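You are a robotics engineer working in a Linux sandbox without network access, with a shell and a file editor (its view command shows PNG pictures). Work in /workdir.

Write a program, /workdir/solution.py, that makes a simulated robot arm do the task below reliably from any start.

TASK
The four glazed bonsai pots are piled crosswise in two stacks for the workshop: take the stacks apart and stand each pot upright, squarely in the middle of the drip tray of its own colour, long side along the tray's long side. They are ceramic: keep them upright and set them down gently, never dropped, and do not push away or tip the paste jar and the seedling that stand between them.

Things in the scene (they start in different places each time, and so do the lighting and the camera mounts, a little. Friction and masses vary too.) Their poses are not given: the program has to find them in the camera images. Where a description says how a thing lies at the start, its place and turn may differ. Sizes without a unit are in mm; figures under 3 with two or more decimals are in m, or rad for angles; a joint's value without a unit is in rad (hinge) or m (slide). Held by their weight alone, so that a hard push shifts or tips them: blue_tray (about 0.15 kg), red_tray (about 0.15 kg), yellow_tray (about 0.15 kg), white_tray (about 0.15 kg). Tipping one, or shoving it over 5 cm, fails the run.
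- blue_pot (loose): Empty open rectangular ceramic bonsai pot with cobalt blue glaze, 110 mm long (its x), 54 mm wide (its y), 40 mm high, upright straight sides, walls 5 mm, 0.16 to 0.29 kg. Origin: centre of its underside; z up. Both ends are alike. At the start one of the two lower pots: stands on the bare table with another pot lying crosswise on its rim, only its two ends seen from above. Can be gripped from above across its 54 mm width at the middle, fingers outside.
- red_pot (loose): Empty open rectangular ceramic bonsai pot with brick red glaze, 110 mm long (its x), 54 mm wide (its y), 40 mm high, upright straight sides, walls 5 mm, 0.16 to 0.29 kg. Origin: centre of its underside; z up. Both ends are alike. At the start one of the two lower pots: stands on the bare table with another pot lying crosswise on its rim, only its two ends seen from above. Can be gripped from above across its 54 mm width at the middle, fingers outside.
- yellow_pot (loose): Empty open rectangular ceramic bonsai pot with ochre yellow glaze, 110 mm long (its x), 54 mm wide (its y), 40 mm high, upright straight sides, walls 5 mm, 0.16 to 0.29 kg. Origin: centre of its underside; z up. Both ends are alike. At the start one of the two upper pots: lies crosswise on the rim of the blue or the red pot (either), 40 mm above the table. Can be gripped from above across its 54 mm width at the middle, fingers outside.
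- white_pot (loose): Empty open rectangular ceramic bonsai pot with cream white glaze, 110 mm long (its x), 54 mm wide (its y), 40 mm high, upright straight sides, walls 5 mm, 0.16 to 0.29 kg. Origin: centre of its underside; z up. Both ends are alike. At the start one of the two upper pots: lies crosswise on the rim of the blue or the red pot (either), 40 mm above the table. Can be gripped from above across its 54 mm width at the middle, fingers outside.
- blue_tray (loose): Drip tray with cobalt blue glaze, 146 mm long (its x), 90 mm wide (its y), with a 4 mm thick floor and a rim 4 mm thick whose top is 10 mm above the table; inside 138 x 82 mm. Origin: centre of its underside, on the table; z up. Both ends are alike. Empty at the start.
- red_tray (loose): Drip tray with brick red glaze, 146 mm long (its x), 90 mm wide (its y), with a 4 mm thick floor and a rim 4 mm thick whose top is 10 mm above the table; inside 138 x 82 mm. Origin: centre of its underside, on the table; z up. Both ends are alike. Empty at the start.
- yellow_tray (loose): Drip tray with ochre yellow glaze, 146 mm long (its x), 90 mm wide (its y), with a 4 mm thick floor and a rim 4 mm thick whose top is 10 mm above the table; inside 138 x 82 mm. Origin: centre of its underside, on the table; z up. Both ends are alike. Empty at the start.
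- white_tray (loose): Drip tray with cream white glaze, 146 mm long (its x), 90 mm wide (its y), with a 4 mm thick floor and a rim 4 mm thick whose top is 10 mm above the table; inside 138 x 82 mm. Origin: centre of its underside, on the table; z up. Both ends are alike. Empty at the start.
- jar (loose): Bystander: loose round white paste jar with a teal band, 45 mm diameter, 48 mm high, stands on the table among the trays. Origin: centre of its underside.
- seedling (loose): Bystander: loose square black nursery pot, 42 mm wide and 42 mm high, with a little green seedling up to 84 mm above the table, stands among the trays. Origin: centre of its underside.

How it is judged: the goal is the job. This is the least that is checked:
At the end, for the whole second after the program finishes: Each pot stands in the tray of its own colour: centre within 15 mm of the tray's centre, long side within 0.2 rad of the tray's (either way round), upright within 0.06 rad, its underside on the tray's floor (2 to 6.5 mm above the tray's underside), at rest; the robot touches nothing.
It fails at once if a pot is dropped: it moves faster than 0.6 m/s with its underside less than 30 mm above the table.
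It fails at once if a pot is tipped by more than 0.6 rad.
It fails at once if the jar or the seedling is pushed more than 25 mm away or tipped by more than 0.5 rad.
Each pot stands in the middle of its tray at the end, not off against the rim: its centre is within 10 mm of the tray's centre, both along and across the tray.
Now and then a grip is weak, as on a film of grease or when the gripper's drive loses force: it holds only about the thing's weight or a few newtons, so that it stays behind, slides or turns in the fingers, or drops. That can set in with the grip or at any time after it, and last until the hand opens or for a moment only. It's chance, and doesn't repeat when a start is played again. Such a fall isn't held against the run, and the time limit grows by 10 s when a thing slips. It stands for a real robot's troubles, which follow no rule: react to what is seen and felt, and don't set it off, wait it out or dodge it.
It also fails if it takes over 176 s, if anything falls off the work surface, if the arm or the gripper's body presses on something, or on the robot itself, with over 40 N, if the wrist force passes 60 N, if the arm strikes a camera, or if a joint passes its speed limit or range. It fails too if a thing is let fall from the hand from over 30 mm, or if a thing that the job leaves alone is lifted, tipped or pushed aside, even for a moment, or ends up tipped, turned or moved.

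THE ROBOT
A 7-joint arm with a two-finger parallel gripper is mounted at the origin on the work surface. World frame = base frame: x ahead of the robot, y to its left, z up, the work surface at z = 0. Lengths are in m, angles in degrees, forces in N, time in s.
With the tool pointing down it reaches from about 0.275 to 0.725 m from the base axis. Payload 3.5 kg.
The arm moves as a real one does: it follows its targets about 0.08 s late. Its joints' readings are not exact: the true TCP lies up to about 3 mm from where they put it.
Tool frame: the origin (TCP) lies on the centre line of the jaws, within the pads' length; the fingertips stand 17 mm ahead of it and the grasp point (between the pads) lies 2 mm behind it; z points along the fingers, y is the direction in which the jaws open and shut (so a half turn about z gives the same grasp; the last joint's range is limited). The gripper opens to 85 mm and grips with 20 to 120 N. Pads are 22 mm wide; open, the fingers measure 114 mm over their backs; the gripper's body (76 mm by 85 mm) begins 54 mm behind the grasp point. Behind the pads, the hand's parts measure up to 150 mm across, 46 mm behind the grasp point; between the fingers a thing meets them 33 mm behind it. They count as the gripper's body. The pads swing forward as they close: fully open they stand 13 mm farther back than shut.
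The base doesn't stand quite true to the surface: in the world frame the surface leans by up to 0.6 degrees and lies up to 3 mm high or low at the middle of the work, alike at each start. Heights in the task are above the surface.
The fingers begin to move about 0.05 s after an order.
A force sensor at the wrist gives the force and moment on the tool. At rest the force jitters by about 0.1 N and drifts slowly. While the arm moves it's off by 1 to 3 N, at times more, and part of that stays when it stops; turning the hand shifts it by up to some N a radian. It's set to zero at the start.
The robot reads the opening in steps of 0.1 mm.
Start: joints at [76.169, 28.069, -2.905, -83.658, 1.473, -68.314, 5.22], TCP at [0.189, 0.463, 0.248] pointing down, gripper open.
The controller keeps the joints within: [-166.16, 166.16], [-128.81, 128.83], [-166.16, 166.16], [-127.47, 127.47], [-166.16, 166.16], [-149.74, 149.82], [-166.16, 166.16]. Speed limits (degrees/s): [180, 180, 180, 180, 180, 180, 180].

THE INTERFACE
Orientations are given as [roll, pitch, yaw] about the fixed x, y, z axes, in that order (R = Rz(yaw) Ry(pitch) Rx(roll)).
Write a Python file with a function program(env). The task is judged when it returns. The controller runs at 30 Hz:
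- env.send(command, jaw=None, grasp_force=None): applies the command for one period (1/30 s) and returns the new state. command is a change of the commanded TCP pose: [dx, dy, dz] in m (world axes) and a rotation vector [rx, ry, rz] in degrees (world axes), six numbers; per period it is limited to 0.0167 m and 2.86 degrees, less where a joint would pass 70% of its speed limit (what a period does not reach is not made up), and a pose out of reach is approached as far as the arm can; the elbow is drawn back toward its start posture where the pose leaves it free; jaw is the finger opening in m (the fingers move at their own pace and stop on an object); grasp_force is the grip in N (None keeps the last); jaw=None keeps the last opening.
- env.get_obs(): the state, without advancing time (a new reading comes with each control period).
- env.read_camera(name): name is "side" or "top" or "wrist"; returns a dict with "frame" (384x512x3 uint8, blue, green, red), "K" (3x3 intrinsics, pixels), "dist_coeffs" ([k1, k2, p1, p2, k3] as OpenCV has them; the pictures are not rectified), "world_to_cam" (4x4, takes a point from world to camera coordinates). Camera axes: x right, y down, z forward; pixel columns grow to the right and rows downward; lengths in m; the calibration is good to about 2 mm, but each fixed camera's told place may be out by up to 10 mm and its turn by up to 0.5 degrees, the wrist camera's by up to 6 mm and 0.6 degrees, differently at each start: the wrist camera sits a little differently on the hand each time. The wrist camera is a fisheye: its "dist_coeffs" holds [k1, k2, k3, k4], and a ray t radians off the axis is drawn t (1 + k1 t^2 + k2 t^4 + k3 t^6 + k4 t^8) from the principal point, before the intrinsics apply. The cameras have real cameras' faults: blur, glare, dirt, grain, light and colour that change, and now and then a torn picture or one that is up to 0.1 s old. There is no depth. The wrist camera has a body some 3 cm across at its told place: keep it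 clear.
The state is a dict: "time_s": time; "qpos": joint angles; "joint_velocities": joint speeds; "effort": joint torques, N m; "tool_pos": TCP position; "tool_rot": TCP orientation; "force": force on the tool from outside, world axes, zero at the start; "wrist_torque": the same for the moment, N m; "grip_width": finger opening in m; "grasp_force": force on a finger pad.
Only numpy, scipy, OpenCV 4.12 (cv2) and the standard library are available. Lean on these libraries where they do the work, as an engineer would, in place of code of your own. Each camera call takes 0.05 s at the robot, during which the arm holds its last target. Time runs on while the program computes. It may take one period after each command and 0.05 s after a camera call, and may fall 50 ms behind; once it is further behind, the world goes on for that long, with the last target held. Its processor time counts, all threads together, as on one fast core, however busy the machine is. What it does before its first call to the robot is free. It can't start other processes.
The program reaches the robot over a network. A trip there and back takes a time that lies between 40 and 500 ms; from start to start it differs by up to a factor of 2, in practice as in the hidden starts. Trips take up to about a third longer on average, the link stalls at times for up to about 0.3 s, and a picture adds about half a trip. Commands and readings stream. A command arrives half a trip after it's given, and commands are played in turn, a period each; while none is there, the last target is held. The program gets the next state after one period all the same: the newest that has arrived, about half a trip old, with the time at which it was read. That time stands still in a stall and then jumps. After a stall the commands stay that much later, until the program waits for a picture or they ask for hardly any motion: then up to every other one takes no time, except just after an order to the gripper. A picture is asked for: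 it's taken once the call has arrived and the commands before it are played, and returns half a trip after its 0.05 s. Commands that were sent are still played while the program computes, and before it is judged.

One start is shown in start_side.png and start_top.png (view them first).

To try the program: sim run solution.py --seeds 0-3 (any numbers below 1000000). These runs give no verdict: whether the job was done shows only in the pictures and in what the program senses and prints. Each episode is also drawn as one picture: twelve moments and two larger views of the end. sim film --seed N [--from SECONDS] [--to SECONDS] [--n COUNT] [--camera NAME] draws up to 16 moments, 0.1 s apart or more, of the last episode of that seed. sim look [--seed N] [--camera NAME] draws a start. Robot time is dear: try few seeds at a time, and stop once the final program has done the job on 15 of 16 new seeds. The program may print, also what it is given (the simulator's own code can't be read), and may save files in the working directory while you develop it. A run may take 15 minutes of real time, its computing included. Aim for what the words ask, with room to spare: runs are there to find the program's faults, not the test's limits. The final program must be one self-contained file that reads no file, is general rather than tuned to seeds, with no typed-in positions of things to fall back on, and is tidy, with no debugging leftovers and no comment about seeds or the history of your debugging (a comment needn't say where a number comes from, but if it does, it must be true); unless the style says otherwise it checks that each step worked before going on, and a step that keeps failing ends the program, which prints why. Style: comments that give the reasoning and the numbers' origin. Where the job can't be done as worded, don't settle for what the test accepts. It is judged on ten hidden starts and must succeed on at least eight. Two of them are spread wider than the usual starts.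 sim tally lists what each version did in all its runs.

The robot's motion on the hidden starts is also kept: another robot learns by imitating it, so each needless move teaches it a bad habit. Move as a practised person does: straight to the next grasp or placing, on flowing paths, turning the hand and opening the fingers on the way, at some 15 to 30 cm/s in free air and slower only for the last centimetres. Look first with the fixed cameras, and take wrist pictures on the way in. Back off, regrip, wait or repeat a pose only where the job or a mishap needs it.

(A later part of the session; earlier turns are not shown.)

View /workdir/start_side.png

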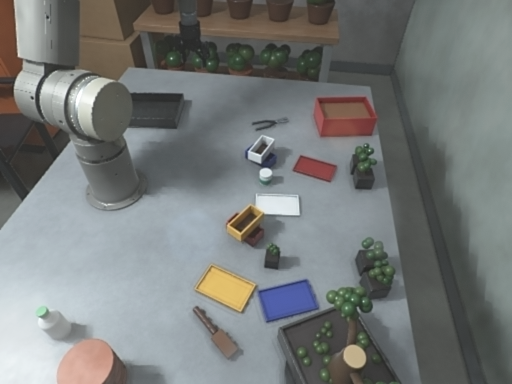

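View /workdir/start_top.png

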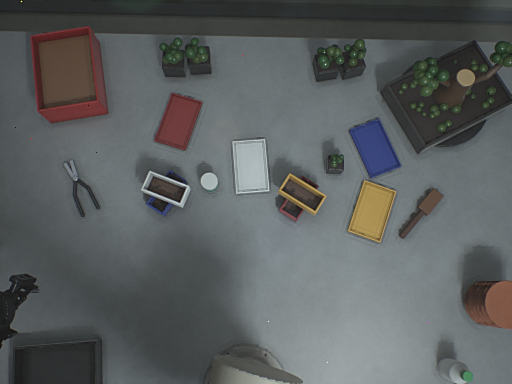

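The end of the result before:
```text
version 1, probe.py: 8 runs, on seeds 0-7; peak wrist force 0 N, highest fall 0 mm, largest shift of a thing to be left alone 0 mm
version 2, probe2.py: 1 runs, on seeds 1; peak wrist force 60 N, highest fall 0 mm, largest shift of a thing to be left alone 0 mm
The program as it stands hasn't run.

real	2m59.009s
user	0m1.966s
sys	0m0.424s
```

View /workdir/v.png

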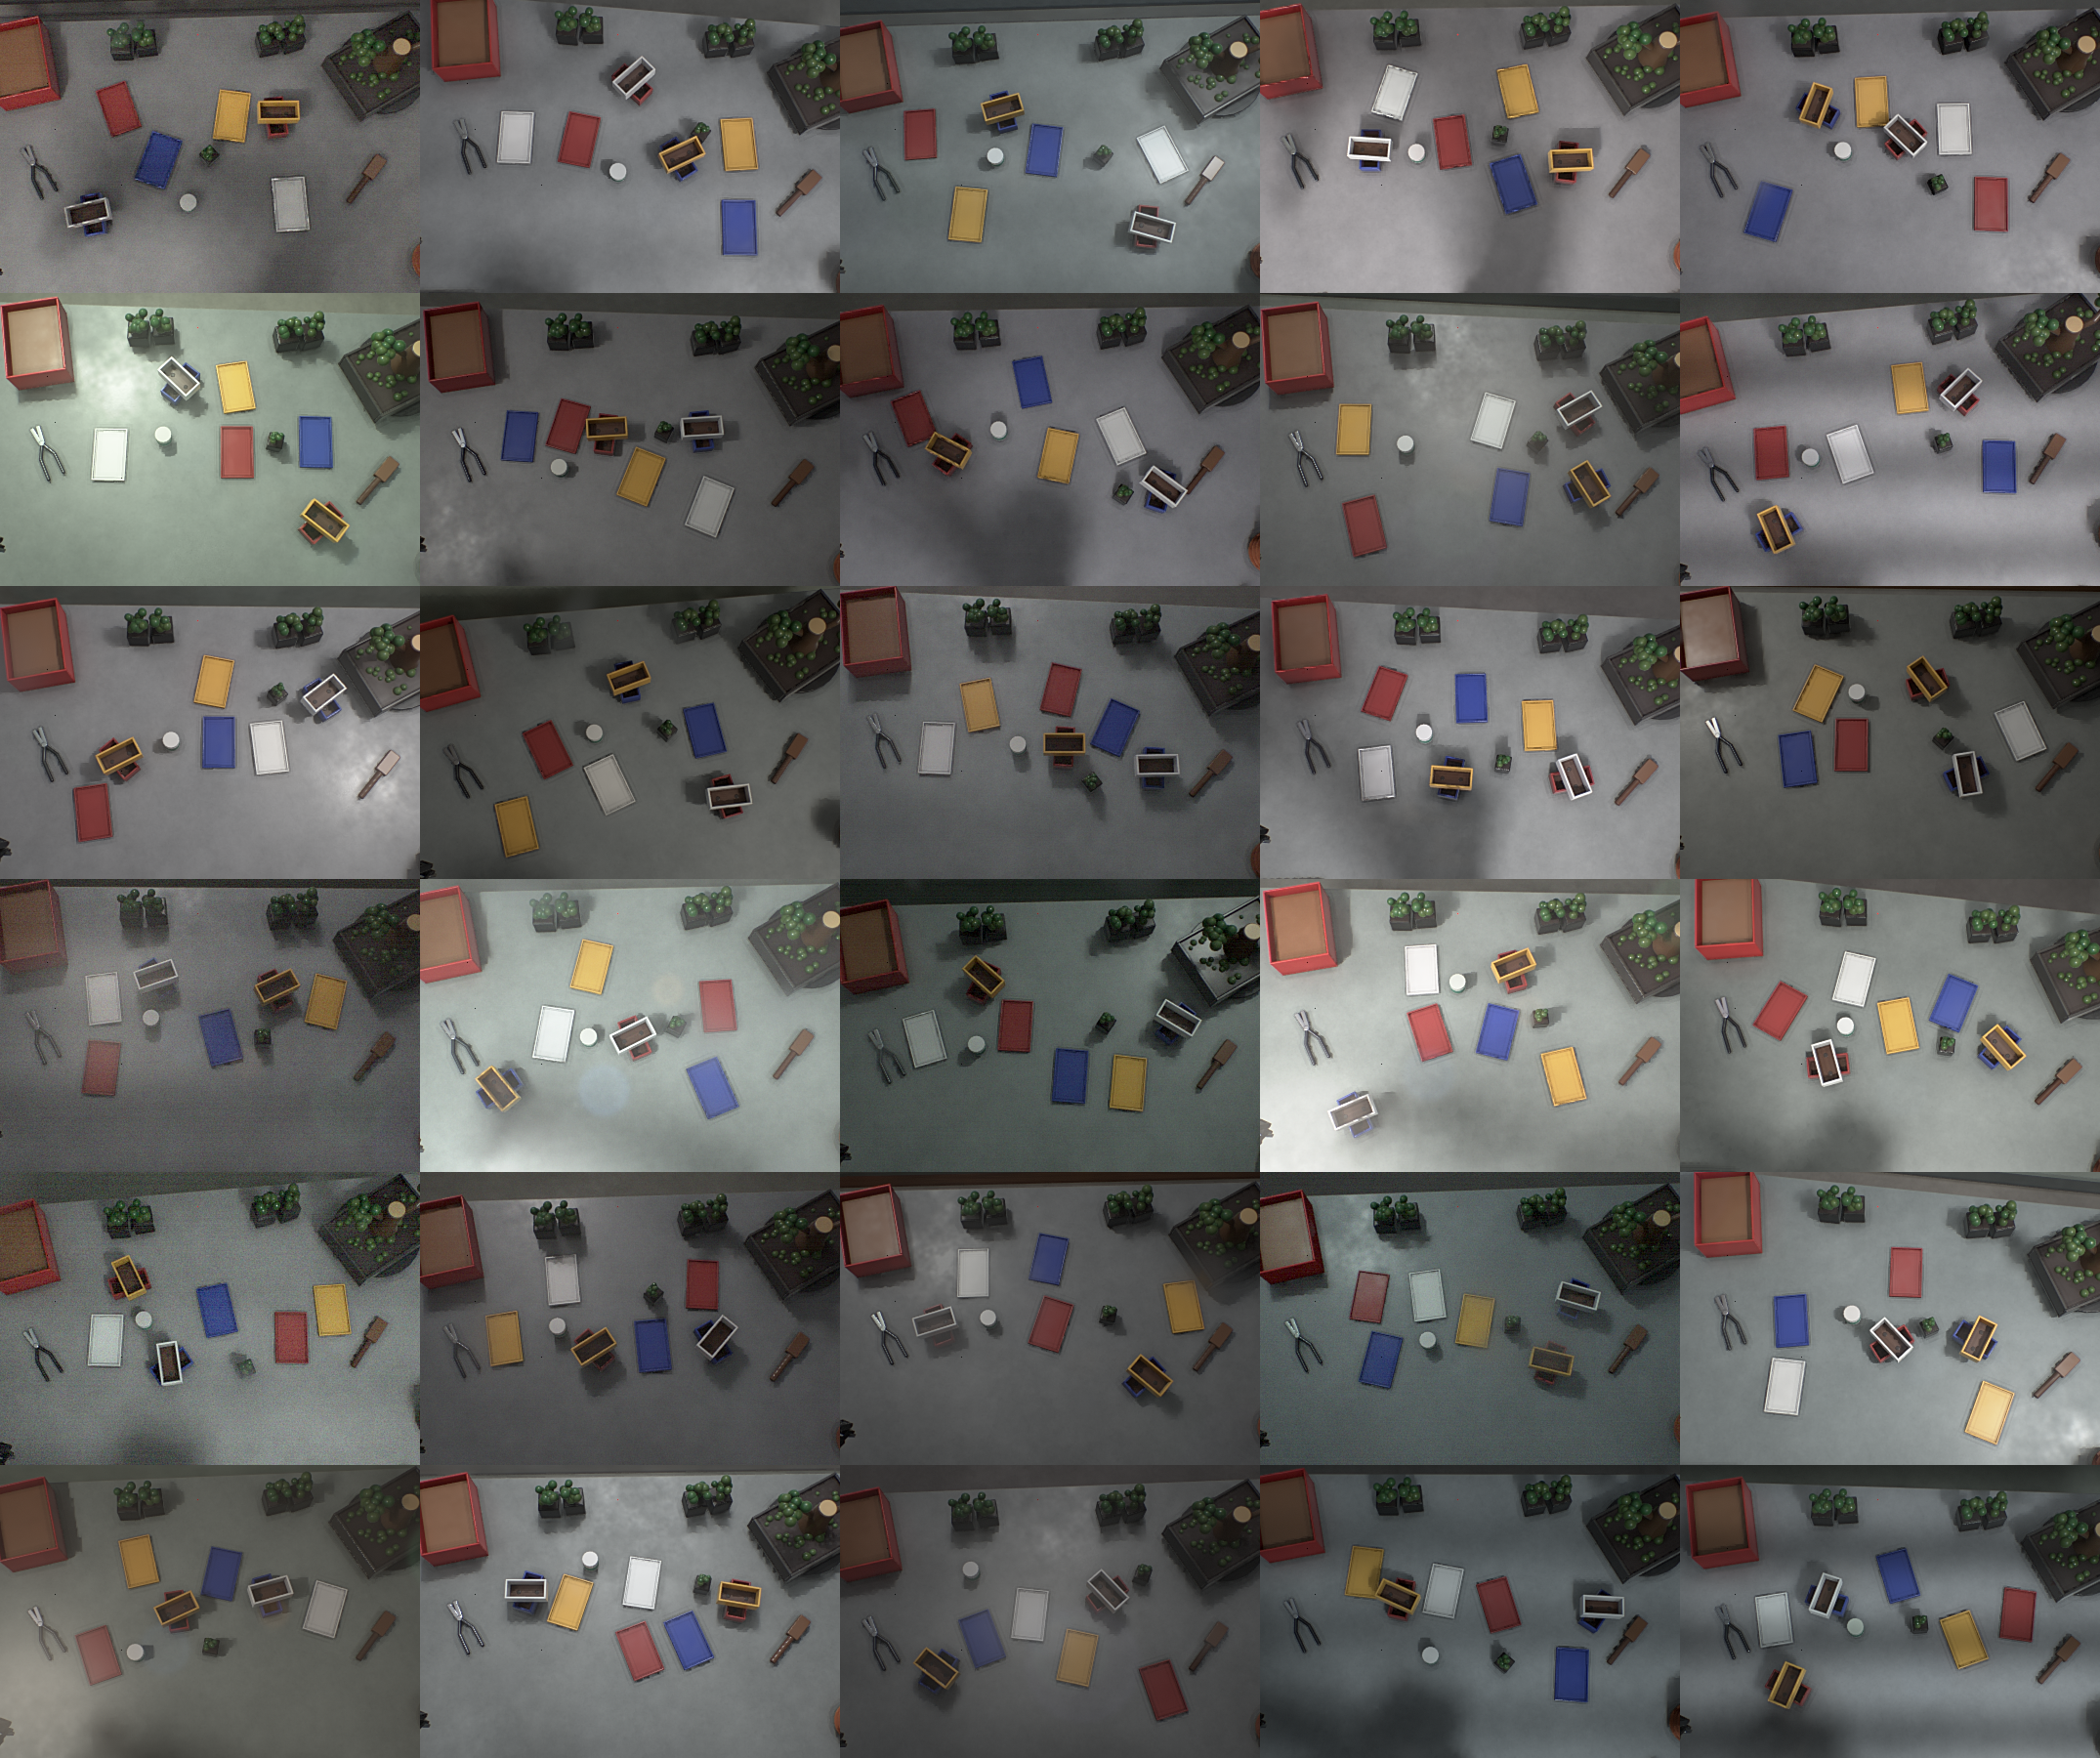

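```bash
cd /workdir; cat > part1.py <<'E'
"""Take two crosswise stacks of bonsai pots apart and stand each pot in its own tray.

The top camera gives the layout.  Its told pose may put things 20 mm out, twice the
tolerance, so one wrist picture is taken on the way in to each pot and each tray.  The
edges seen in all pictures feed one Kalman filter over the things' poses, the cameras'
pose errors and the lean of the base.  Each pot is set down by touch.

Lengths are in m and angles in rad.  Poses are 4x4 matrices, in the frame of the table
top unless said otherwise.  A twist is [move, turn] along a pose's own axes.
"""
import itertools
from collections import namedtuple

import cv2
import numpy as np
from scipy.linalg import block_diag
from scipy.spatial.transform import Rotation

cv2.setNumThreads(1)  # the time of all threads counts, so more of them gain nothing

# ---------------------------------------------------------------- the things (task text)

Box = namedtuple("Box", "pose half top")  # origin in the middle of the underside

UPPER, LOWER = ("yellow", "white"), ("blue", "red")
COLOURS = UPPER + LOWER
POT_HALF, POT_TOP, POT_WALL = np.array([0.055, 0.027]), 0.040, 0.005
TRAY_HALF, TRAY_TOP, TRAY_FLOOR = np.array([0.073, 0.045]), 0.010, 0.004
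# Half width and height.  The seedling's turn is not measured, so its square gets 4 mm more.
BYSTANDERS = {"jar": (0.0225, 0.048), "seedling": (0.025, 0.084)}
POTS = [colour + " pot" for colour in COLOURS]
TRAYS = [colour + " tray" for colour in COLOURS]


class GiveUp(Exception):
    """A step keeps failing; the message says which."""


def size_of(name):
    return (POT_HALF, POT_TOP) if name in POTS else (TRAY_HALF, TRAY_TOP)


def tray_of(pot):
    return pot.replace("pot", "tray")


# ---------------------------------------------------------------- geometry

inv = np.linalg.inv


def pose(position=(0, 0, 0), turn=(0, 0, 0)):
    matrix = np.eye(4)
    matrix[:3, :3] = cv2.Rodrigues(np.array(turn, float))[0]
    matrix[:3, 3] = position
    return matrix


def twist(matrix):
    return np.r_[matrix[:3, 3], Rotation.from_matrix(matrix[:3, :3]).as_rotvec()]


def nudged(matrix, by):
    return matrix @ pose(by[:3], by[3:])


def apply(matrix, points):
    return points @ matrix[:3, :3].T + matrix[:3, 3]


def adjoint(matrix):
    """Turns a twist of the frame `matrix` into a twist of the frame it is given in."""
    rot = matrix[:3, :3]
    return np.block([[rot, np.cross(matrix[:3, 3], rot.T).T], [np.zeros((3, 3)), rot]])


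def yaw_of(matrix):
    return np.arctan2(matrix[1, 0], matrix[0, 0])


def tilt_of(matrix):
    return np.arccos(min(1.0, abs(matrix[2, 2])))


def wrap(angle, period=2 * np.pi):
    return (angle + period / 2) % period - period / 2


def spread(move, height, tilt, yaw):
    """Covariance of a twist, from its standard deviations."""
    return np.diag(np.square([move, move, height, tilt, tilt, yaw]))


def side_gap(box, points):
    """Distance of points from a box's footprint; negative inside."""
    out = np.abs(apply(inv(box.pose), points)[..., :2]) - box.half
    return np.linalg.norm(np.maximum(out, 0), axis=-1) + np.minimum(out.max(-1), 0)


def corners_of(half, height=0.0):
    return np.array([[x * half[0], y * half[1], height] for x in (-1, 1) for y in (-1, 1)])


def top_of(box):
    return apply(box.pose, corners_of(box.half, box.top))[:, 2].max()


def hides(box, eye, points):
    """Which of the points the box hides from the eye (slab test along each sight line)."""
    local = inv(box.pose)
    start = apply(local, eye)
    ray = apply(local, points) - start + 1e-12
    a, b = (np.r_[-box.half, 0] - start) / ray, (np.r_[box.half, box.top] - start) / ray
    enter, leave = np.minimum(a, b).max(1), np.maximum(a, b).min(1)
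    return (enter < leave) & (enter < 1) & (leave > 0)


def hand_boxes(opening, margin=0.0):
    """The hand as boxes in the tool frame, after the task's figures for the gripper."""
    pad = opening / 2
    # The tips stand 17 mm ahead of the TCP when shut and 13 mm less when open, on an arc.
    tip = 0.017 - 0.013 * (opening / 0.085) ** 2.5
    parts = [(0.038, -0.043, 0.043, -0.30, -0.056)]  # half x, from y, to y, from z, to z
    for side in (-1, 1):
        for half_x, near, far, back, front in (
                (0.012, pad, pad + 0.0145, tip - 0.042, tip),  # finger
                (0.014, pad, pad + 0.0325, tip - 0.060, tip - 0.042),  # knuckle
                (0.020, pad - 0.010, pad + 0.035, -0.100, tip - 0.056)):  # links
            parts.append((half_x, side * near, side * far, back, front))
    return [Box(pose((0, (y0 + y1) / 2, z0)), np.array([x, abs(y1 - y0) / 2]) + margin,
                z1 - z0 + margin) for x, y0, y1, z0, z1 in parts]


# ---------------------------------------------------------------- pictures

class Picture:
    """One camera frame, with a map per glaze that is high where that glaze shows."""

    def __init__(self, camera, data):
        self.camera = camera
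        self.told = inv(data["world_to_cam"])
        self.K = np.array(data["K"], float)
        self.distortion = np.array(data["dist_coeffs"], float)
        image = cv2.GaussianBlur(data["frame"].astype(np.float32), (0, 0), 0.7)
        # The upper middle of every view is mostly grey table: it sets white and exposure.
        table = image[80:220:3, 150:360:3].reshape(-1, 3) + 1
        level = table.mean(1, keepdims=True)
        image /= np.median(table / level, axis=0) * np.median(level)
        b, g, r = cv2.split(image)
        self.brightness = np.maximum(np.maximum(b, g), r)
        self.maps = {
            "blue": b - np.maximum(r, g),
            "red": r - g - np.abs(g - b),
            "yellow": np.minimum(r, g) - b,
            "white": np.minimum(np.minimum(b, g), r),
            "green": g - np.maximum(r, b),
        }

    def project(self, points):
        """Pixels of points in the camera frame, and their derivatives by the points."""
        points, zero = np.ascontiguousarray(points.reshape(-1, 1, 3)), np.zeros(3)
        if self.camera == "wrist":
            pixels, slopes = cv2.fisheye.projectPoints(points, zero, zero, self.K, self.distortion)
            return pixels[:, 0], slopes[:, 11:14].reshape(-1, 2, 3)
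        pixels, slopes = cv2.projectPoints(points, zero, zero, self.K, self.distortion)
        return pixels[:, 0], slopes[:, 3:6].reshape(-1, 2, 3)

    def likeness(self, colour):
        """A glaze's map made independent of the light: about 1 on it, 0 on the table."""
        if colour == "white":
            return np.log(self.maps[colour] + 0.25)
        return np.clip(2.5 * self.maps[colour] / (self.brightness + 0.25), 0, 1)


def sample(image, pixels):
    return cv2.remap(image, pixels.astype(np.float32), None, cv2.INTER_LINEAR,
                     borderMode=cv2.BORDER_REPLICATE)


# ---------------------------------------------------------------- finding things anywhere

CELL = 0.004  # of the plan views; finer than the 5 mm rim that marks a pot


class PlanView:
    """A picture laid onto a level rectangle, where a thing has its true size and shape."""

    def __init__(self, picture, camera_pose, centre, half, height):
        x, y = np.meshgrid(*(np.arange(c - h, c + h, CELL) for c, h in zip(centre, half)),
                           indexing="ij")
        self.points = np.dstack([x, y, np.full_like(x, height)])
        local = apply(inv(camera_pose), self.points)
        self.pixels = picture.project(local)[0].reshape(*x.shape, 2)
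        # The arm reaches from 0.275 to 0.725 m; 40 mm more allow for the camera's error.
        self.allowed = (np.abs(np.hypot(x, y) - 0.5) < 0.265) & (local[..., 2] > 0.05)

    def keep_off(self, boxes, gap):
        for box in boxes:
            self.allowed &= side_gap(box, self.points) > gap

    def peaks(self, image, shape, count, yaws=np.arange(18) * np.pi / 18):
        """The best places for a shape, 40 mm apart or more, as (score, x, y, yaw)."""
        plan = sample(image, self.pixels)
        scores = np.array([cv2.filter2D(plan, -1, template(shape, yaw)) for yaw in yaws])
        best = np.where(self.allowed, scores.max(0), -np.inf)
        found = []
        while len(found) < count and np.isfinite(best.max()):
            at = np.unravel_index(best.argmax(), best.shape)
            found.append((best[at], *self.points[at][:2], yaws[scores[:, at[0], at[1]].argmax()]))
            best[np.linalg.norm(self.points - self.points[at], axis=-1) < 0.04] = -np.inf
        return found


def template(shape, yaw):
    """Weights that give the mean on a shape's glaze less the mean beside it."""
    x, y = np.mgrid[-24:25, -24:25] * CELL
    along, across = x * np.cos(yaw) + y * np.sin(yaw), y * np.cos(yaw) - x * np.sin(yaw)
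    half = TRAY_HALF if shape == "tray" else POT_HALF
    out = np.maximum(np.abs(along) - half[0], np.abs(across) - half[1])
    if shape == "disc":
        out = np.hypot(x, y) - BYSTANDERS["jar"][0]

    def band(inner, outer):
        cover = np.clip(np.minimum(out - inner, outer - out) / CELL + 0.5, 0, 1)
        if shape == "ends":  # the middle of a lower pot is under the upper one
            cover = cover * (np.abs(along) > POT_HALF[1])
        return cover / cover.sum()

    if shape in ("tray", "disc"):
        return np.float32(band(-0.016, -0.001) - band(0.001, 0.010))
    return np.float32(band(-POT_WALL, 0) - (band(0.002, 0.009) + band(-0.03, -0.012)) / 2)


# ---------------------------------------------------------------- fitting edges

def outline(name):
    """Points on the edges of the glaze: position, direction, the way off the glaze, edge."""
    half, top = size_of(name)
    loops = [(half, top, 1), (half, 0.0, 1)]
    if name in POTS:  # inside the rim, and round the unglazed floor
        loops += [(half - POT_WALL, top, -1), (half - POT_WALL, POT_WALL, -1)]
    rows, axes = [], np.eye(3)
    for edge, ((size, z, way), axis, side) in enumerate(itertools.product(loops, (0, 1), (-1, 1))):
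        reach = size[1 - axis] - 0.005  # corners are blurred, so stay off them
        for along in np.linspace(-reach, reach, round(reach / 0.003)):
            point = side * size[axis] * axes[axis] + along * axes[1 - axis] + z * axes[2]
            rows.append((point, axes[1 - axis], way * side * axes[axis], edge))
    return [np.array(column) for column in zip(*rows)]


OUTLINES = {name: outline(name) for name in POTS + TRAYS}
Fit = namedtuple("Fit", "pose slopes errors support seen")


def visible_points(picture, name, placed, occluders):
    """Which outline points show, with the thing and the occluders in the camera frame."""
    points, _, away, edge = OUTLINES[name]
    half, top = size_of(name)
    eye = inv(placed)[:3, 3]
    at_rim = points + (eye - points) * ((top - points[:, 2:]) / (eye[2] - points[:, 2:]))
    through_opening = (np.abs(at_rim[:, :2]) < half - POT_WALL).all(1)
    facing = ((eye - points) * away).sum(1) > 0
    # Four edges to a loop: outer rim, foot, inner rim, floor.
    visible = np.choose(edge // 4, [True, facing, True, through_opening])
    local = apply(placed, points)
    # Beyond 70 degrees off its axis the fisheye squeezes things too much.
    visible &= local[:, 2] > np.cos(np.radians(70)) * np.linalg.norm(local, axis=1)
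    visible &= (np.abs(picture.project(local)[0] - (256, 192)) < (250, 186)).all(1)
    for box in occluders:
        visible &= ~hides(box, np.zeros(3), local)
    return visible


def edge_profiles(picture, name, placed, visible, reach):
    """Fall of the glaze map across each edge point, in half pixel steps out to `reach`.

    Also returns by how many pixels each point moves across its edge per unit of twist.
    """
    points, direction, away, _ = (column[visible] for column in OUTLINES[name])
    pixels, slopes = picture.project(apply(placed, points))
    slopes = slopes @ placed[:3, :3]
    normal = np.einsum("nij,nj->ni", slopes, direction)[:, ::-1] * (1, -1)
    normal /= np.linalg.norm(normal, axis=1, keepdims=True)
    normal *= np.where(np.einsum("ni,nij,nj->n", normal, slopes, away) < 0, -1, 1)[:, None]
    across = np.einsum("ni,nij->nj", normal, slopes)
    steps = np.arange(-2 * reach - 2, 2 * reach + 3) / 2
    values = sample(picture.maps[name.split()[0]], pixels[:, None] + steps[:, None] * normal[:, None])
    return values[:, :-4] - values[:, 4:], np.c_[across, np.cross(points, across)]


def fit_edges(picture, name, placed, covariance, occluders):
    """Fits a thing's pose in the camera frame to the picture; None if too little shows."""
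    rng = np.random.default_rng(0)
    start, root, offset = placed, np.linalg.cholesky(covariance + 1e-10 * np.eye(6)), np.zeros(6)
    # Draw poses ever closer round the best so far, and keep the one with most edge under
    # it.  Strength saturates, so that one glaring edge cannot outvote the rest.
    reach = 30
    for scale in (1.3, 0.6, 0.25):
        visible = visible_points(picture, name, placed, occluders)
        if visible.sum() < 15:
            return None
        fall, slopes = edge_profiles(picture, name, placed, visible, reach)
        contrast = max(np.percentile(fall.max(1), 70), 0.02)
        strength = np.tanh(2 * fall / contrast)
        draws = np.vstack([np.zeros(6), scale * rng.standard_normal((1000, 6))])
        index = np.clip(np.rint(2 * (draws @ root.T @ slopes.T + reach)), 0, 4 * reach).astype(int)
        score = strength[np.arange(len(fall)), index].mean(1)
        offset += draws[np.argmax(score - 0.003 * np.square(offset + draws).sum(1))]
        placed = nudged(start, root @ offset)

    # Then Gauss-Newton steps onto the nearest edge, found to a fraction of a pixel.
    visible = visible_points(picture, name, placed, occluders)
    if visible.sum() < 15:
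        return None
    edge, rows, reach = OUTLINES[name][3][visible], np.arange(visible.sum()), 2
    for tolerance in (1.5, 1.0, 0.8):
        fall, slopes = edge_profiles(picture, name, placed, visible, reach)
        peak = fall[:, 1:-1].argmax(1) + 1
        before, height, after = (fall[rows, peak + k] for k in (-1, 0, 1))
        found = (height >= np.maximum(before, after)) & (height > max(0.15 * contrast, 0.03))
        vertex = (after - before) / np.maximum(2 * (2 * height - before - after), 1e-6)
        errors = np.where(found, (peak + vertex) / 2 - reach, 0)
        # Blur and shading shift a whole edge alike, so however many points it has, an
        # edge counts as three readings, each good to 0.6 pixels.
        weight = found * np.minimum(2 * height / contrast, 1) / (1 + (errors / tolerance) ** 2)
        weight = np.sqrt(weight * 3 / np.maximum(np.bincount(edge)[edge], 6)) / 0.6
        support = np.mean(found & (np.abs(errors) < 1.2))
        slopes, errors = slopes * weight[:, None], errors * weight
        white = slopes @ root
        step = np.linalg.solve(white.T @ white + np.eye(6), white.T @ errors - offset)
        offset, errors = offset + step, errors - white @ step
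        placed = nudged(start, root @ offset)
    return Fit(placed, slopes, errors, support, visible.sum())


# ---------------------------------------------------------------- the scene filter

SUPPORT = 0.45  # share of a thing's visible outline that must lie on edges in the picture
# Errors are taken as about half of the bounds that the task gives.
CALIBRATION = {
    "base": spread(0, 0.002, 0.006, 0),
    "top": spread(0.006, 0.006, 0.005, 0.005),
    "side": spread(0.006, 0.006, 0.005, 0.005),
    "wrist": spread(0.0035, 0.0035, 0.006, 0.006),
    "arm": spread(0.0012, 0.0008, 0.002, 0.002),
}
STANDING = spread(0.005, 0.0003, 0.003, 0.06)  # flat on its support, roughly located
FALLEN = spread(0.006, 0.006, 0.10, 0.08)  # perhaps propped on something
# A pot in the fingers can slide along the pads and swing about the line between them.
SLIPPED = np.diag(np.square([0.005, 0, 0.008, 0, 0.15, 0]))


class Scene:
    """Extended Kalman filter over a set of poses, each with a twist as its error.

    "base" is the robot's world on the table, a camera's name its error, "arm" the error of
    the TCP reading at the latest wrist picture.  A held pot's pose is in the tool frame.
    """

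    def __init__(self, mount):
        names = list(CALIBRATION) + POTS + TRAYS
        self.poses = {name: np.eye(4) for name in names}
        self.slot = {name: slice(6 * i, 6 * i + 6) for i, name in enumerate(names)}
        self.covariance = block_diag(*(CALIBRATION.get(name, STANDING) for name in names))
        self.mount = mount  # told pose of the wrist camera in the tool frame
        self.tool = np.eye(4)  # TCP as read by the robot, in its world
        self.opening = 0.085
        self.held = None
        self.known = set()
        self.bystanders = []  # (name, told pose of the top camera, sight line, height seen at)

    def chain(self, links):
        """Multiplies out names and fixed poses; also gives the result's twist per state."""
        total, slopes = np.eye(4), np.zeros((6, len(self.covariance)))
        for link in links:
            total = total @ (self.poses[link] if isinstance(link, str) else link)
            if isinstance(link, str):
                slopes[:, self.slot[link]] += adjoint(total)
        return total, adjoint(inv(total)) @ slopes

    def tool_links(self):
        return ["base", self.tool, "arm"]

    def camera_links(self, picture):
        if picture.camera == "wrist":
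            return self.tool_links() + [self.mount, "wrist"]
        return ["base", picture.told, picture.camera]

    def links(self, name):
        return self.tool_links() + [name] if name == self.held else [name]

    def reset(self, name, matrix, covariance):
        slot = self.slot[name]
        self.poses[name] = matrix
        self.covariance[slot, :] = self.covariance[:, slot] = 0
        self.covariance[slot, slot] = covariance

    def loosen(self, name, covariance):
        self.covariance[self.slot[name], self.slot[name]] += covariance

    def arm_moved(self, tool):
        self.tool = tool
        self.reset("arm", np.eye(4), CALIBRATION["arm"])

    def update(self, slopes, errors):
        """Takes in readings `errors = slopes @ state error`, each of unit variance."""
        shared = self.covariance @ slopes.T
        gain = np.linalg.solve(slopes @ shared + np.eye(len(errors)), shared.T).T
        self.covariance -= gain @ shared.T
        self.covariance = (self.covariance + self.covariance.T) / 2
        change = gain @ errors
        for name, slot in self.slot.items():
            self.poses[name] = nudged(self.poses[name], change[slot])

    def heights(self, name, points):
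        """Heights of points of a thing above the table, and their slopes by the state."""
        matrix, slopes = self.chain(self.links(name))
        up = np.tile(matrix[2, :3], (len(points), 1))
        return apply(matrix, points)[:, 2], np.c_[up, np.cross(points, up)] @ slopes

    def feel(self, name, points, heights, error):
        """Takes in that points of a thing are at these heights."""
        expected, slopes = self.heights(name, points)
        self.update(slopes / error, (heights - expected) / error)

    def boxes(self, without=()):
        """Everything that stands on the table."""
        boxes = [Box(self.poses[name], *size_of(name)) for name in sorted(self.known)
                 if name != self.held and name not in without]
        for name, told, sight, height in self.bystanders:
            camera = self.poses["base"] @ told @ self.poses["top"]
            ray = camera[:3, :3] @ sight
            x, y, _ = camera[:3, 3] + ray * (height - camera[2, 3]) / ray[2]
            half, top = BYSTANDERS[name]
            boxes.append(Box(pose((x, y, 0)), np.array([half, half]), top))
        return boxes

    def occluders(self, picture, name):
        """What may hide a thing, in the camera frame; 3 mm wider, against blur and error."""
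        boxes = [box._replace(half=box.half + 0.003) for box in self.boxes(TRAYS + [name])]
        tool = self.chain(self.tool_links())[0]
        boxes += [box._replace(pose=tool @ box.pose) for box in hand_boxes(self.opening, 0.003)]
        if self.held not in (None, name):
            boxes.append(Box(tool @ self.poses[self.held], POT_HALF + 0.003, POT_TOP))
        to_camera = inv(self.chain(self.camera_links(picture))[0])
        return [box._replace(pose=to_camera @ box.pose) for box in boxes]

    def expect(self, picture, name):
        """A thing's pose in the camera frame, and that pose's twist per state."""
        camera, camera_slopes = self.chain(self.camera_links(picture))
        thing, thing_slopes = self.chain(self.links(name))
        placed = inv(camera) @ thing
        return placed, thing_slopes - adjoint(inv(placed)) @ camera_slopes

    def fit(self, picture, name, slack=0.0):
        placed, slopes = self.expect(picture, name)
        covariance = slopes @ self.covariance @ slopes.T + slack
        return fit_edges(picture, name, placed, covariance, self.occluders(picture, name))

    def measure(self, picture, name, slack=None):
        """Updates the filter from a thing's edges.  True if seen, None if out of view.

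        `slack` is how the thing may have moved unnoticed.  It is searched that widely, but
        what was known of it is let go only if the picture contradicts it.
        """
        fit = self.fit(picture, name, 0.0 if slack is None else slack)
        if fit is None:
            return None
        if fit.support < SUPPORT:
            return False
        placed, slopes = self.expect(picture, name)
        basis, factor = np.linalg.qr(fit.slopes)
        errors = basis.T @ fit.errors + factor @ twist(inv(placed) @ fit.pose)
        slopes = factor @ slopes
        surprise = errors @ np.linalg.solve(slopes @ self.covariance @ slopes.T + np.eye(6), errors)
        if surprise > 22:  # chi-square of six degrees of freedom, one in a thousand
            if slack is None:
                return False
            self.loosen(name, slack)
        self.update(slopes, errors)
        return True

    def choose(self, picture, name, guesses, covariance):
        """Of rough poses of a thing, the one whose outline fits best, as (support, pose)."""
        best = (0.0, None)
        for guess in guesses:
            camera = self.chain(self.camera_links(picture))[0]
            self.poses[name] = guess
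            fit = fit_edges(picture, name, inv(camera) @ guess, covariance,
                            self.occluders(picture, name))
            if fit and fit.support > best[0]:
                best = (fit.support, camera @ fit.pose)
        return best


def survey(scene, picture):
    """Finds the whole layout in a picture from the top camera; False if something lacks."""
    scene.known, scene.bystanders = set(), []
    work = ((0.48, 0.0), (0.34, 0.56))  # the arm's reach ahead of it, and a margin

    def place(name, x, y, z, yaw):
        # The camera's own error comes on top of the search's, hence the doubled spread.
        scene.reset(name, pose((x, y, z), (0, 0, yaw)), STANDING + spread(0.01, 0, 0, 0))
        scene.known.add(name)

    for names, shape, z in ((POTS[:2], "pot", POT_TOP), (TRAYS, "tray", 0.0)):
        view = PlanView(picture, picture.told, *work, z + size_of(names[0])[1])
        for name in names:
            view.keep_off(scene.boxes(), 0.02)
            peaks = view.peaks(picture.likeness(name.split()[0]), shape, 3)
            guesses = [pose((x, y, z), (0, 0, yaw)) for score, x, y, yaw in peaks
                       if score > 0.4 * peaks[0][0]]
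            support, found = scene.choose(picture, name, guesses, STANDING)
            if support < SUPPORT:
                return False
            place(name, *found[:2, 3], z, yaw_of(found))

    # Little shows of a lower pot, so it is sought only crosswise under each upper one.
    ends = {}
    for upper in POTS[:2]:
        above = scene.poses[upper]
        view = PlanView(picture, picture.told, above[:2, 3], (0.1, 0.1), POT_TOP)
        view.allowed = np.linalg.norm(view.points - above[:3, 3], axis=-1) < 0.03
        yaws = yaw_of(above) + np.pi / 2 + np.linspace(-0.6, 0.6, 13)
        for lower in POTS[2:]:
            ends[upper, lower] = view.peaks(picture.likeness(lower.split()[0]), "ends", 1, yaws)[0]
    pairings = [list(zip(POTS[:2], lowers)) for lowers in itertools.permutations(POTS[2:])]
    for upper, lower in max(pairings, key=lambda pairs: sum(ends[pair][0] for pair in pairs)):
        _, x, y, yaw = ends[upper, lower]
        place(lower, x, y, 0.0, yaw)

    # The jar is a bright disc, the seedling a dark patch with green on it.  A close
    # runner-up is kept as an obstacle too: that costs no more than a higher path.
    view = PlanView(picture, picture.told, *work, 0.048)
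    view.keep_off(scene.boxes(), 0.015)
    white = picture.likeness("white")
    for name, image in (("jar", white), ("seedling", picture.likeness("green") - white / 2)):
        peaks = view.peaks(image, "disc", 2, [0.0])
        for score, x, y, _ in peaks:
            if score >= 0.75 * peaks[0][0]:
                sight = apply(inv(picture.told), np.array([x, y, 0.048]))
                scene.bystanders.append((name, picture.told, sight, 0.048))

    for name in TRAYS + POTS:
        scene.measure(picture, name)
    return True
E
cat > dbg.py <<'E'
import numpy as np,cv2
def draw(S,scene,pic,frame,k=3,names=None):
    im=cv2.resize(frame,None,fx=k,fy=k,interpolation=cv2.INTER_CUBIC)
    for n in names or scene.known:
        pl,_=scene.expect(pic,n);v=S.visible_points(pic,n,pl,scene.occluders(pic,n))
        if v.any():
          for p in pic.project(S.apply(pl,S.OUTLINES[n][0][v]))[0]: cv2.circle(im,tuple(np.int32((p+.5)*k)),1 if k>2 else 0,(0,255,0) if 'pot' in n else (255,0,255),-1)
    cam=S.inv(scene.chain(scene.camera_links(pic))[0])
    for b in scene.boxes(S.POTS+S.TRAYS):
        X=S.apply(cam@b.pose,S.corners_of(b.half,.048)[[0,1,3,2]])
        if X[:,2].min()>.03: cv2.polylines(im,[np.int32((pic.project(X)[0]+.5)*k)],True,(0,255,255) if b.top<.05 else (0,0,255))
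    return im
E
cat > t1.py <<'E'
import glob,pickle,time,cv2,numpy as np,part1 as S,dbg,sys
ds=[pickle.load(open(f,'rb'))['top'] for f in sorted(glob.glob('data/p_*'))]
for f in sorted(glob.glob('looks/top*')): ds.append(dict(ds[4],frame=cv2.imread(f)))
ims=[]
for i,c in enumerate(ds):
    t=time.time();p=S.Picture('top',c);sc=S.Scene(np.eye(4));sc.tool=S.pose((.19,.46,.25),(np.pi,0,0));ok=S.survey(sc,p);t=time.time()-t
    print(i,ok,round(t,2),[round(f.support,2) if f else None for f in (sc.fit(p,n) for n in S.POTS+S.TRAYS if n in sc.known)],len(sc.bystanders))
    im=dbg.draw(S,sc,p,c['frame'],2)[100:600,120:900];cv2.putText(im,str(i),(5,25),0,1,(0,0,255),2);ims.append(cv2.resize(im,None,fx=.66,fy=.66,interpolation=cv2.INTER_AREA))
ims+=[ims[0]*0]*24
for j in range(3):cv2.imwrite('v%d.png'%j,np.vstack([np.hstack(ims[i:i+4]) for i in range(24*j,24*j+24,4)]))
E
python3 t1.py
```

```text
0 True 1.24 [np.float64(0.96), np.float64(0.93), np.float64(0.83), np.float64(0.8), np.float64(1.0), np.float64(1.0), np.float64(1.0), np.float64(1.0)] 4
1 True 1.19 [np.float64(0.78), np.float64(0.73), np.float64(0.78), np.float64(0.74), np.float64(1.0), np.float64(1.0), np.float64(0.99), np.float64(1.0)] 3
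2 True 1.06 [np.float64(0.91), np.float64(0.95), np.float64(0.71), np.float64(0.99), np.float64(1.0), np.float64(1.0), np.float64(1.0), np.float64(1.0)] 3
3 True 1.12 [np.float64(0.87), np.float64(0.9), np.float64(0.79), np.float64(0.7), np.float64(1.0), np.float64(1.0), np.float64(1.0), np.float64(1.0)] 3
4 True 0.86 [np.float64(0.84), np.float64(0.99), np.float64(0.69), np.float64(0.85), np.float64(1.0), np.float64(1.0), np.float64(1.0), np.float64(1.0)] 3
5 True 0.91 [np.float64(0.73), np.float64(0.94), np.float64(0.82), np.float64(0.97), np.float64(1.0), np.float64(1.0), np.float64(1.0), np.float64(1.0)] 2
6 True 0.84 [np.float64(1.0), np.float64(0.8), np.float64(0.84), np.float64(0.93), np.float64(1.0), np.float64(1.0), np.float64(1.0), np.float64(1.0)] 3
7 True 0.83 [np.float64(0.71), np.float64(0.91), np.float64(0.91), np.float64(0.73), np.float64(1.0), np.float64(1.0), np.float64(1.0), np.float64(1.0)] 2
8 True 0.88 [np.float64(0.88), np.float64(0.77), np.float64(0.8), np.float64(0.78), np.float64(1.0), np.float64(1.0), np.float64(1.0), np.float64(0.99)] 2
9 True 0.82 [np.float64(0.69), np.float64(0.83), np.float64(0.77), np.float64(0.8), np.float64(1.0), np.float64(1.0), np.float64(1.0), np.float64(1.0)] 2
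10 True 0.87 [np.float64(1.0), np.float64(0.75), np.float64(0.89), np.float64(0.84), np.float64(1.0), np.float64(1.0), np.float64(1.0), np.float64(1.0)] 2
11 True 0.83 [np.float64(0.68), np.float64(0.69), np.float64(0.72), np.float64(0.67), np.float64(1.0), np.float64(1.0), np.float64(1.0), np.float64(1.0)] 3
12 True 0.83 [np.float64(0.74), np.float64(0.76), np.float64(0.68), np.float64(0.72), np.float64(1.0), np.float64(1.0), np.float64(1.0), np.float64(1.0)] 2
13 True 0.81 [np.float64(0.78), np.float64(0.77), np.float64(0.73), np.float64(0.87), np.float64(1.0), np.float64(1.0), np.float64(1.0), np.float64(1.0)] 3
14 True 0.84 [np.float64(0.99), np.float64(0.85), np.float64(0.73), np.float64(0.86), np.float64(1.0), np.float64(1.0), np.float64(1.0), np.float64(1.0)] 2
15 True 0.92 [np.float64(0.9), np.float64(0.92), np.float64(0.66), np.float64(0.93), np.float64(1.0), np.float64(1.0), np.float64(1.0), np.float64(0.99)] 2
16 True 0.9 [np.float64(1.0), np.float64(0.79), np.float64(0.86), np.float64(0.96), np.float64(1.0), np.float64(1.0), np.float64(1.0), np.float64(1.0)] 3
17 True 0.83 [np.float64(0.77), np.float64(0.85), np.float64(0.82), np.float64(0.89), np.float64(1.0), np.float64(1.0), np.float64(1.0), np.float64(1.0)] 2
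18 True 0.83 [np.float64(1.0), np.float64(1.0), np.float64(0.96), np.float64(0.86), np.float64(1.0), np.float64(1.0), np.float64(1.0), np.float64(1.0)] 2
19 True 0.89 [np.float64(0.74), np.float64(0.94), np.float64(0.81), np.float64(0.86), np.float64(1.0), np.float64(1.0), np.float64(1.0), np.float64(1.0)] 2
20 True 0.82 [np.float64(0.81), np.float64(0.86), np.float64(0.7), np.float64(0.88), np.float64(1.0), np.float64(1.0), np.float64(1.0), np.float64(1.0)] 3
21 True 0.83 [np.float64(0.82), np.float64(0.99), np.float64(0.88), np.float64(0.86), np.float64(1.0), np.float64(0.99), np.float64(1.0), np.float64(1.0)] 2
22 True 0.91 [np.float64(0.8), np.float64(0.72), np.float64(0.8), np.float64(0.79), np.float64(1.0), np.float64(1.0), np.float64(1.0), np.float64(1.0)] 2
23 True 0.93 [np.float64(0.83), np.float64(0.99), np.float64(0.82), np.float64(0.75), np.float64(0.99), np.float64(0.99), np.float64(1.0), np.float64(0.99)] 3
24 True 1.06 [np.float64(0.9), np.float64(0.72), np.float64(0.77), np.float64(0.84), np.float64(0.99), np.float64(1.0), np.float64(1.0), np.float64(1.0)] 3
25 True 1.19 [np.float64(0.8), np.float64(0.95), np.float64(0.88), np.float64(0.8), np.float64(1.0), np.float64(1.0), np.float64(1.0), np.float64(1.0)] 2
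26 True 1.07 [np.float64(0.89), np.float64(0.74), np.float64(0.75), np.float64(0.77), np.float64(1.0), np.float64(1.0), np.float64(1.0), np.float64(1.0)] 2
27 True 1.11 [np.float64(1.0), np.float64(0.93), np.float64(0.9), np.float64(0.88), np.float64(1.0), np.float64(1.0), np.float64(1.0), np.float64(1.0)] 2
28 True 1.07 [np.float64(0.94), np.float64(0.95), np.float64(0.88), np.float64(0.82), np.float64(1.0), np.float64(1.0), np.float64(1.0), np.float64(1.0)] 3
29 True 0.96 [np.float64(0.81), np.float64(0.95), np.float64(0.89), np.float64(0.87), np.float64(1.0), np.float64(0.97), np.float64(1.0), np.float64(1.0)] 2
30 True 0.88 [np.float64(0.81), np.float64(0.9), np.float64(0.8), np.float64(0.88), np.float64(1.0), np.float64(0.94), np.float64(1.0), np.float64(1.0)] 2
31 True 0.89 [np.float64(0.74), np.float64(0.94), np.float64(0.82), np.float64(0.8), np.float64(1.0), np.float64(1.0), np.float64(1.0), np.float64(1.0)] 4
32 True 0.88 [np.float64(0.95), np.float64(0.84), np.float64(0.77), np.float64(0.88), np.float64(1.0), np.float64(1.0), np.float64(1.0), np.float64(1.0)] 2
33 True 0.82 [np.float64(0.81), np.float64(0.79), np.float64(0.74), np.float64(0.85), np.float64(1.0), np.float64(1.0), np.float64(0.99), np.float64(1.0)] 2
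34 True 0.86 [np.float64(0.95), np.float64(0.9), np.float64(0.86), np.float64(0.73), np.float64(1.0), np.float64(1.0), np.float64(1.0), np.float64(1.0)] 2
35 True 0.86 [np.float64(0.95), np.float64(0.93), np.float64(0.81), np.float64(0.8), np.float64(1.0), np.float64(1.0), np.float64(1.0), np.float64(1.0)] 2
36 True 0.86 [np.float64(0.61), np.float64(0.8), np.float64(0.85), np.float64(0.68), np.float64(1.0), np.float64(1.0), np.float64(1.0), np.float64(1.0)] 2
37 True 0.87 [np.float64(0.76), np.float64(0.72), np.float64(0.76), np.float64(0.8), np.float64(1.0), np.float64(1.0), np.float64(1.0), np.float64(1.0)] 2
38 True 1.05 [np.float64(0.73), np.float64(0.97), np.float64(0.92), np.float64(0.84), np.float64(1.0), np.float64(1.0), np.float64(1.0), np.float64(1.0)] 2
39 True 0.97 [np.float64(0.77), np.float64(0.8), np.float64(0.72), np.float64(0.83), np.float64(1.0), np.float64(1.0), np.float64(1.0), np.float64(1.0)] 3
40 True 0.92 [np.float64(0.92), np.float64(0.97), np.float64(0.76), np.float64(0.91), np.float64(1.0), np.float64(1.0), np.float64(1.0), np.float64(1.0)] 2
41 True 0.79 [np.float64(1.0), np.float64(1.0), np.float64(0.9), np.float64(0.91), np.float64(1.0), np.float64(1.0), np.float64(1.0), np.float64(1.0)] 2
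42 True 0.9 [np.float64(0.69), np.float64(0.94), np.float64(0.72), np.float64(0.77), np.float64(1.0), np.float64(1.0), np.float64(1.0), np.float64(0.99)] 2
43 True 0.85 [np.float64(0.8), np.float64(0.93), np.float64(0.81), np.float64(0.95), np.float64(1.0), np.float64(1.0), np.float64(1.0), np.float64(1.0)] 3
44 True 0.8 [np.float64(0.82), np.float64(0.97), np.float64(0.92), np.float64(0.78), np.float64(1.0), np.float64(1.0), np.float64(1.0), np.float64(1.0)] 3
45 True 0.79 [np.float64(0.85), np.float64(0.8), np.float64(0.73), np.float64(0.77), np.float64(1.0), np.float64(1.0), np.float64(1.0), np.float64(1.0)] 2
46 True 0.77 [np.float64(0.74), np.float64(0.85), np.float64(0.78), np.float64(0.74), np.float64(1.0), np.float64(1.0), np.float64(1.0), np.float64(1.0)] 3
47 True 0.79 [np.float64(0.74), np.float64(0.88), np.float64(0.69), np.float64(0.71), np.float64(1.0), np.float64(1.0), np.float64(1.0), np.float64(1.0)] 2
48 True 0.8 [np.float64(0.96), np.float64(0.74), np.float64(0.88), np.float64(0.83), np.float64(1.0), np.float64(1.0), np.float64(1.0), np.float64(1.0)] 2
49 True 0.81 [np.float64(0.83), np.float64(0.89), np.float64(0.81), np.float64(0.79), np.float64(1.0), np.float64(1.0), np.float64(1.0), np.float64(1.0)] 3
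50 True 0.8 [np.float64(0.71), np.float64(0.9), np.float64(0.78), np.float64(0.86), np.float64(1.0), np.float64(1.0), np.float64(1.0), np.float64(1.0)] 3
51 True 0.78 [np.float64(0.99), np.float64(0.96), np.float64(0.76), np.float64(1.0), np.float64(1.0), np.float64(1.0), np.float64(1.0), np.float64(1.0)] 2
52 True 0.8 [np.float64(0.86), np.float64(0.83), np.float64(0.78), np.float64(0.9), np.float64(1.0), np.float64(1.0), np.float64(1.0), np.float64(1.0)] 3
53 True 0.83 [np.float64(0.87), np.float64(0.99), np.float64(0.7), np.float64(0.85), np.float64(1.0), np.float64(1.0), np.float64(1.0), np.float64(1.0)] 3
54 True 0.82 [np.float64(0.8), np.float64(0.94), np.float64(0.93), np.float64(0.8), np.float64(1.0), np.float64(1.0), np.float64(1.0), np.float64(1.0)] 3
55 True 0.85 [np.float64(0.94), np.float64(0.73), np.float64(0.83), np.float64(0.74), np.float64(1.0), np.float64(0.97), np.float64(1.0), np.float64(1.0)] 2
56 True 0.89 [np.float64(0.88), np.float64(0.85), np.float64(0.89), np.float64(0.77), np.float64(1.0), np.float64(1.0), np.float64(1.0), np.float64(1.0)] 3
57 True 0.78 [np.float64(0.81), np.float64(0.9), np.float64(0.75), np.float64(0.73), np.float64(1.0), np.float64(1.0), np.float64(1.0), np.float64(1.0)] 2
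58 True 0.78 [np.float64(0.96), np.float64(0.86), np.float64(0.83), np.float64(0.84), np.float64(1.0), np.float64(1.0), np.float64(1.0), np.float64(1.0)] 2
59 True 0.87 [np.float64(0.77), np.float64(0.8), np.float64(0.74), np.float64(0.77), np.float64(1.0), np.float64(1.0), np.float64(1.0), np.float64(1.0)] 2
60 True 0.78 [np.float64(0.93), np.float64(0.96), np.float64(0.83), np.float64(0.81), np.float64(1.0), np.float64(0.97), np.float64(1.0), np.float64(1.0)] 3
61 True 0.84 [np.float64(0.73), np.float64(0.88), np.float64(0.7), np.float64(0.79), np.float64(1.0), np.float64(1.0), np.float64(1.0), np.float64(1.0)] 4
62 True 0.83 [np.float64(0.88), np.float64(0.99), np.float64(0.61), np.float64(0.82), np.float64(1.0), np.float64(1.0), np.float64(1.0), np.float64(1.0)] 2
63 True 0.81 [np.float64(0.91), np.float64(0.99), np.float64(0.88), np.float64(0.71), np.float64(1.0), np.float64(1.0), np.float64(1.0), np.float64(1.0)] 3
64 True 0.8 [np.float64(0.99), np.float64(0.92), np.float64(0.76), np.float64(0.85), np.float64(1.0), np.float64(1.0), np.float64(1.0), np.float64(1.0)] 2
65 True 0.78 [np.float64(0.88), np.float64(0.98), np.float64(0.84), np.float64(0.68), np.float64(1.0), np.float64(0.98), np.float64(1.0), np.float64(1.0)] 3
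66 True 0.8 [np.float64(0.75), np.float64(0.82), np.float64(0.67), np.float64(0.94), np.float64(1.0), np.float64(1.0), np.float64(1.0), np.float64(1.0)] 2
67 True 0.79 [np.float64(0.98), np.float64(0.93), np.float64(0.86), np.float64(0.86), np.float64(1.0), np.float64(1.0), np.float64(1.0), np.float64(1.0)] 2
```

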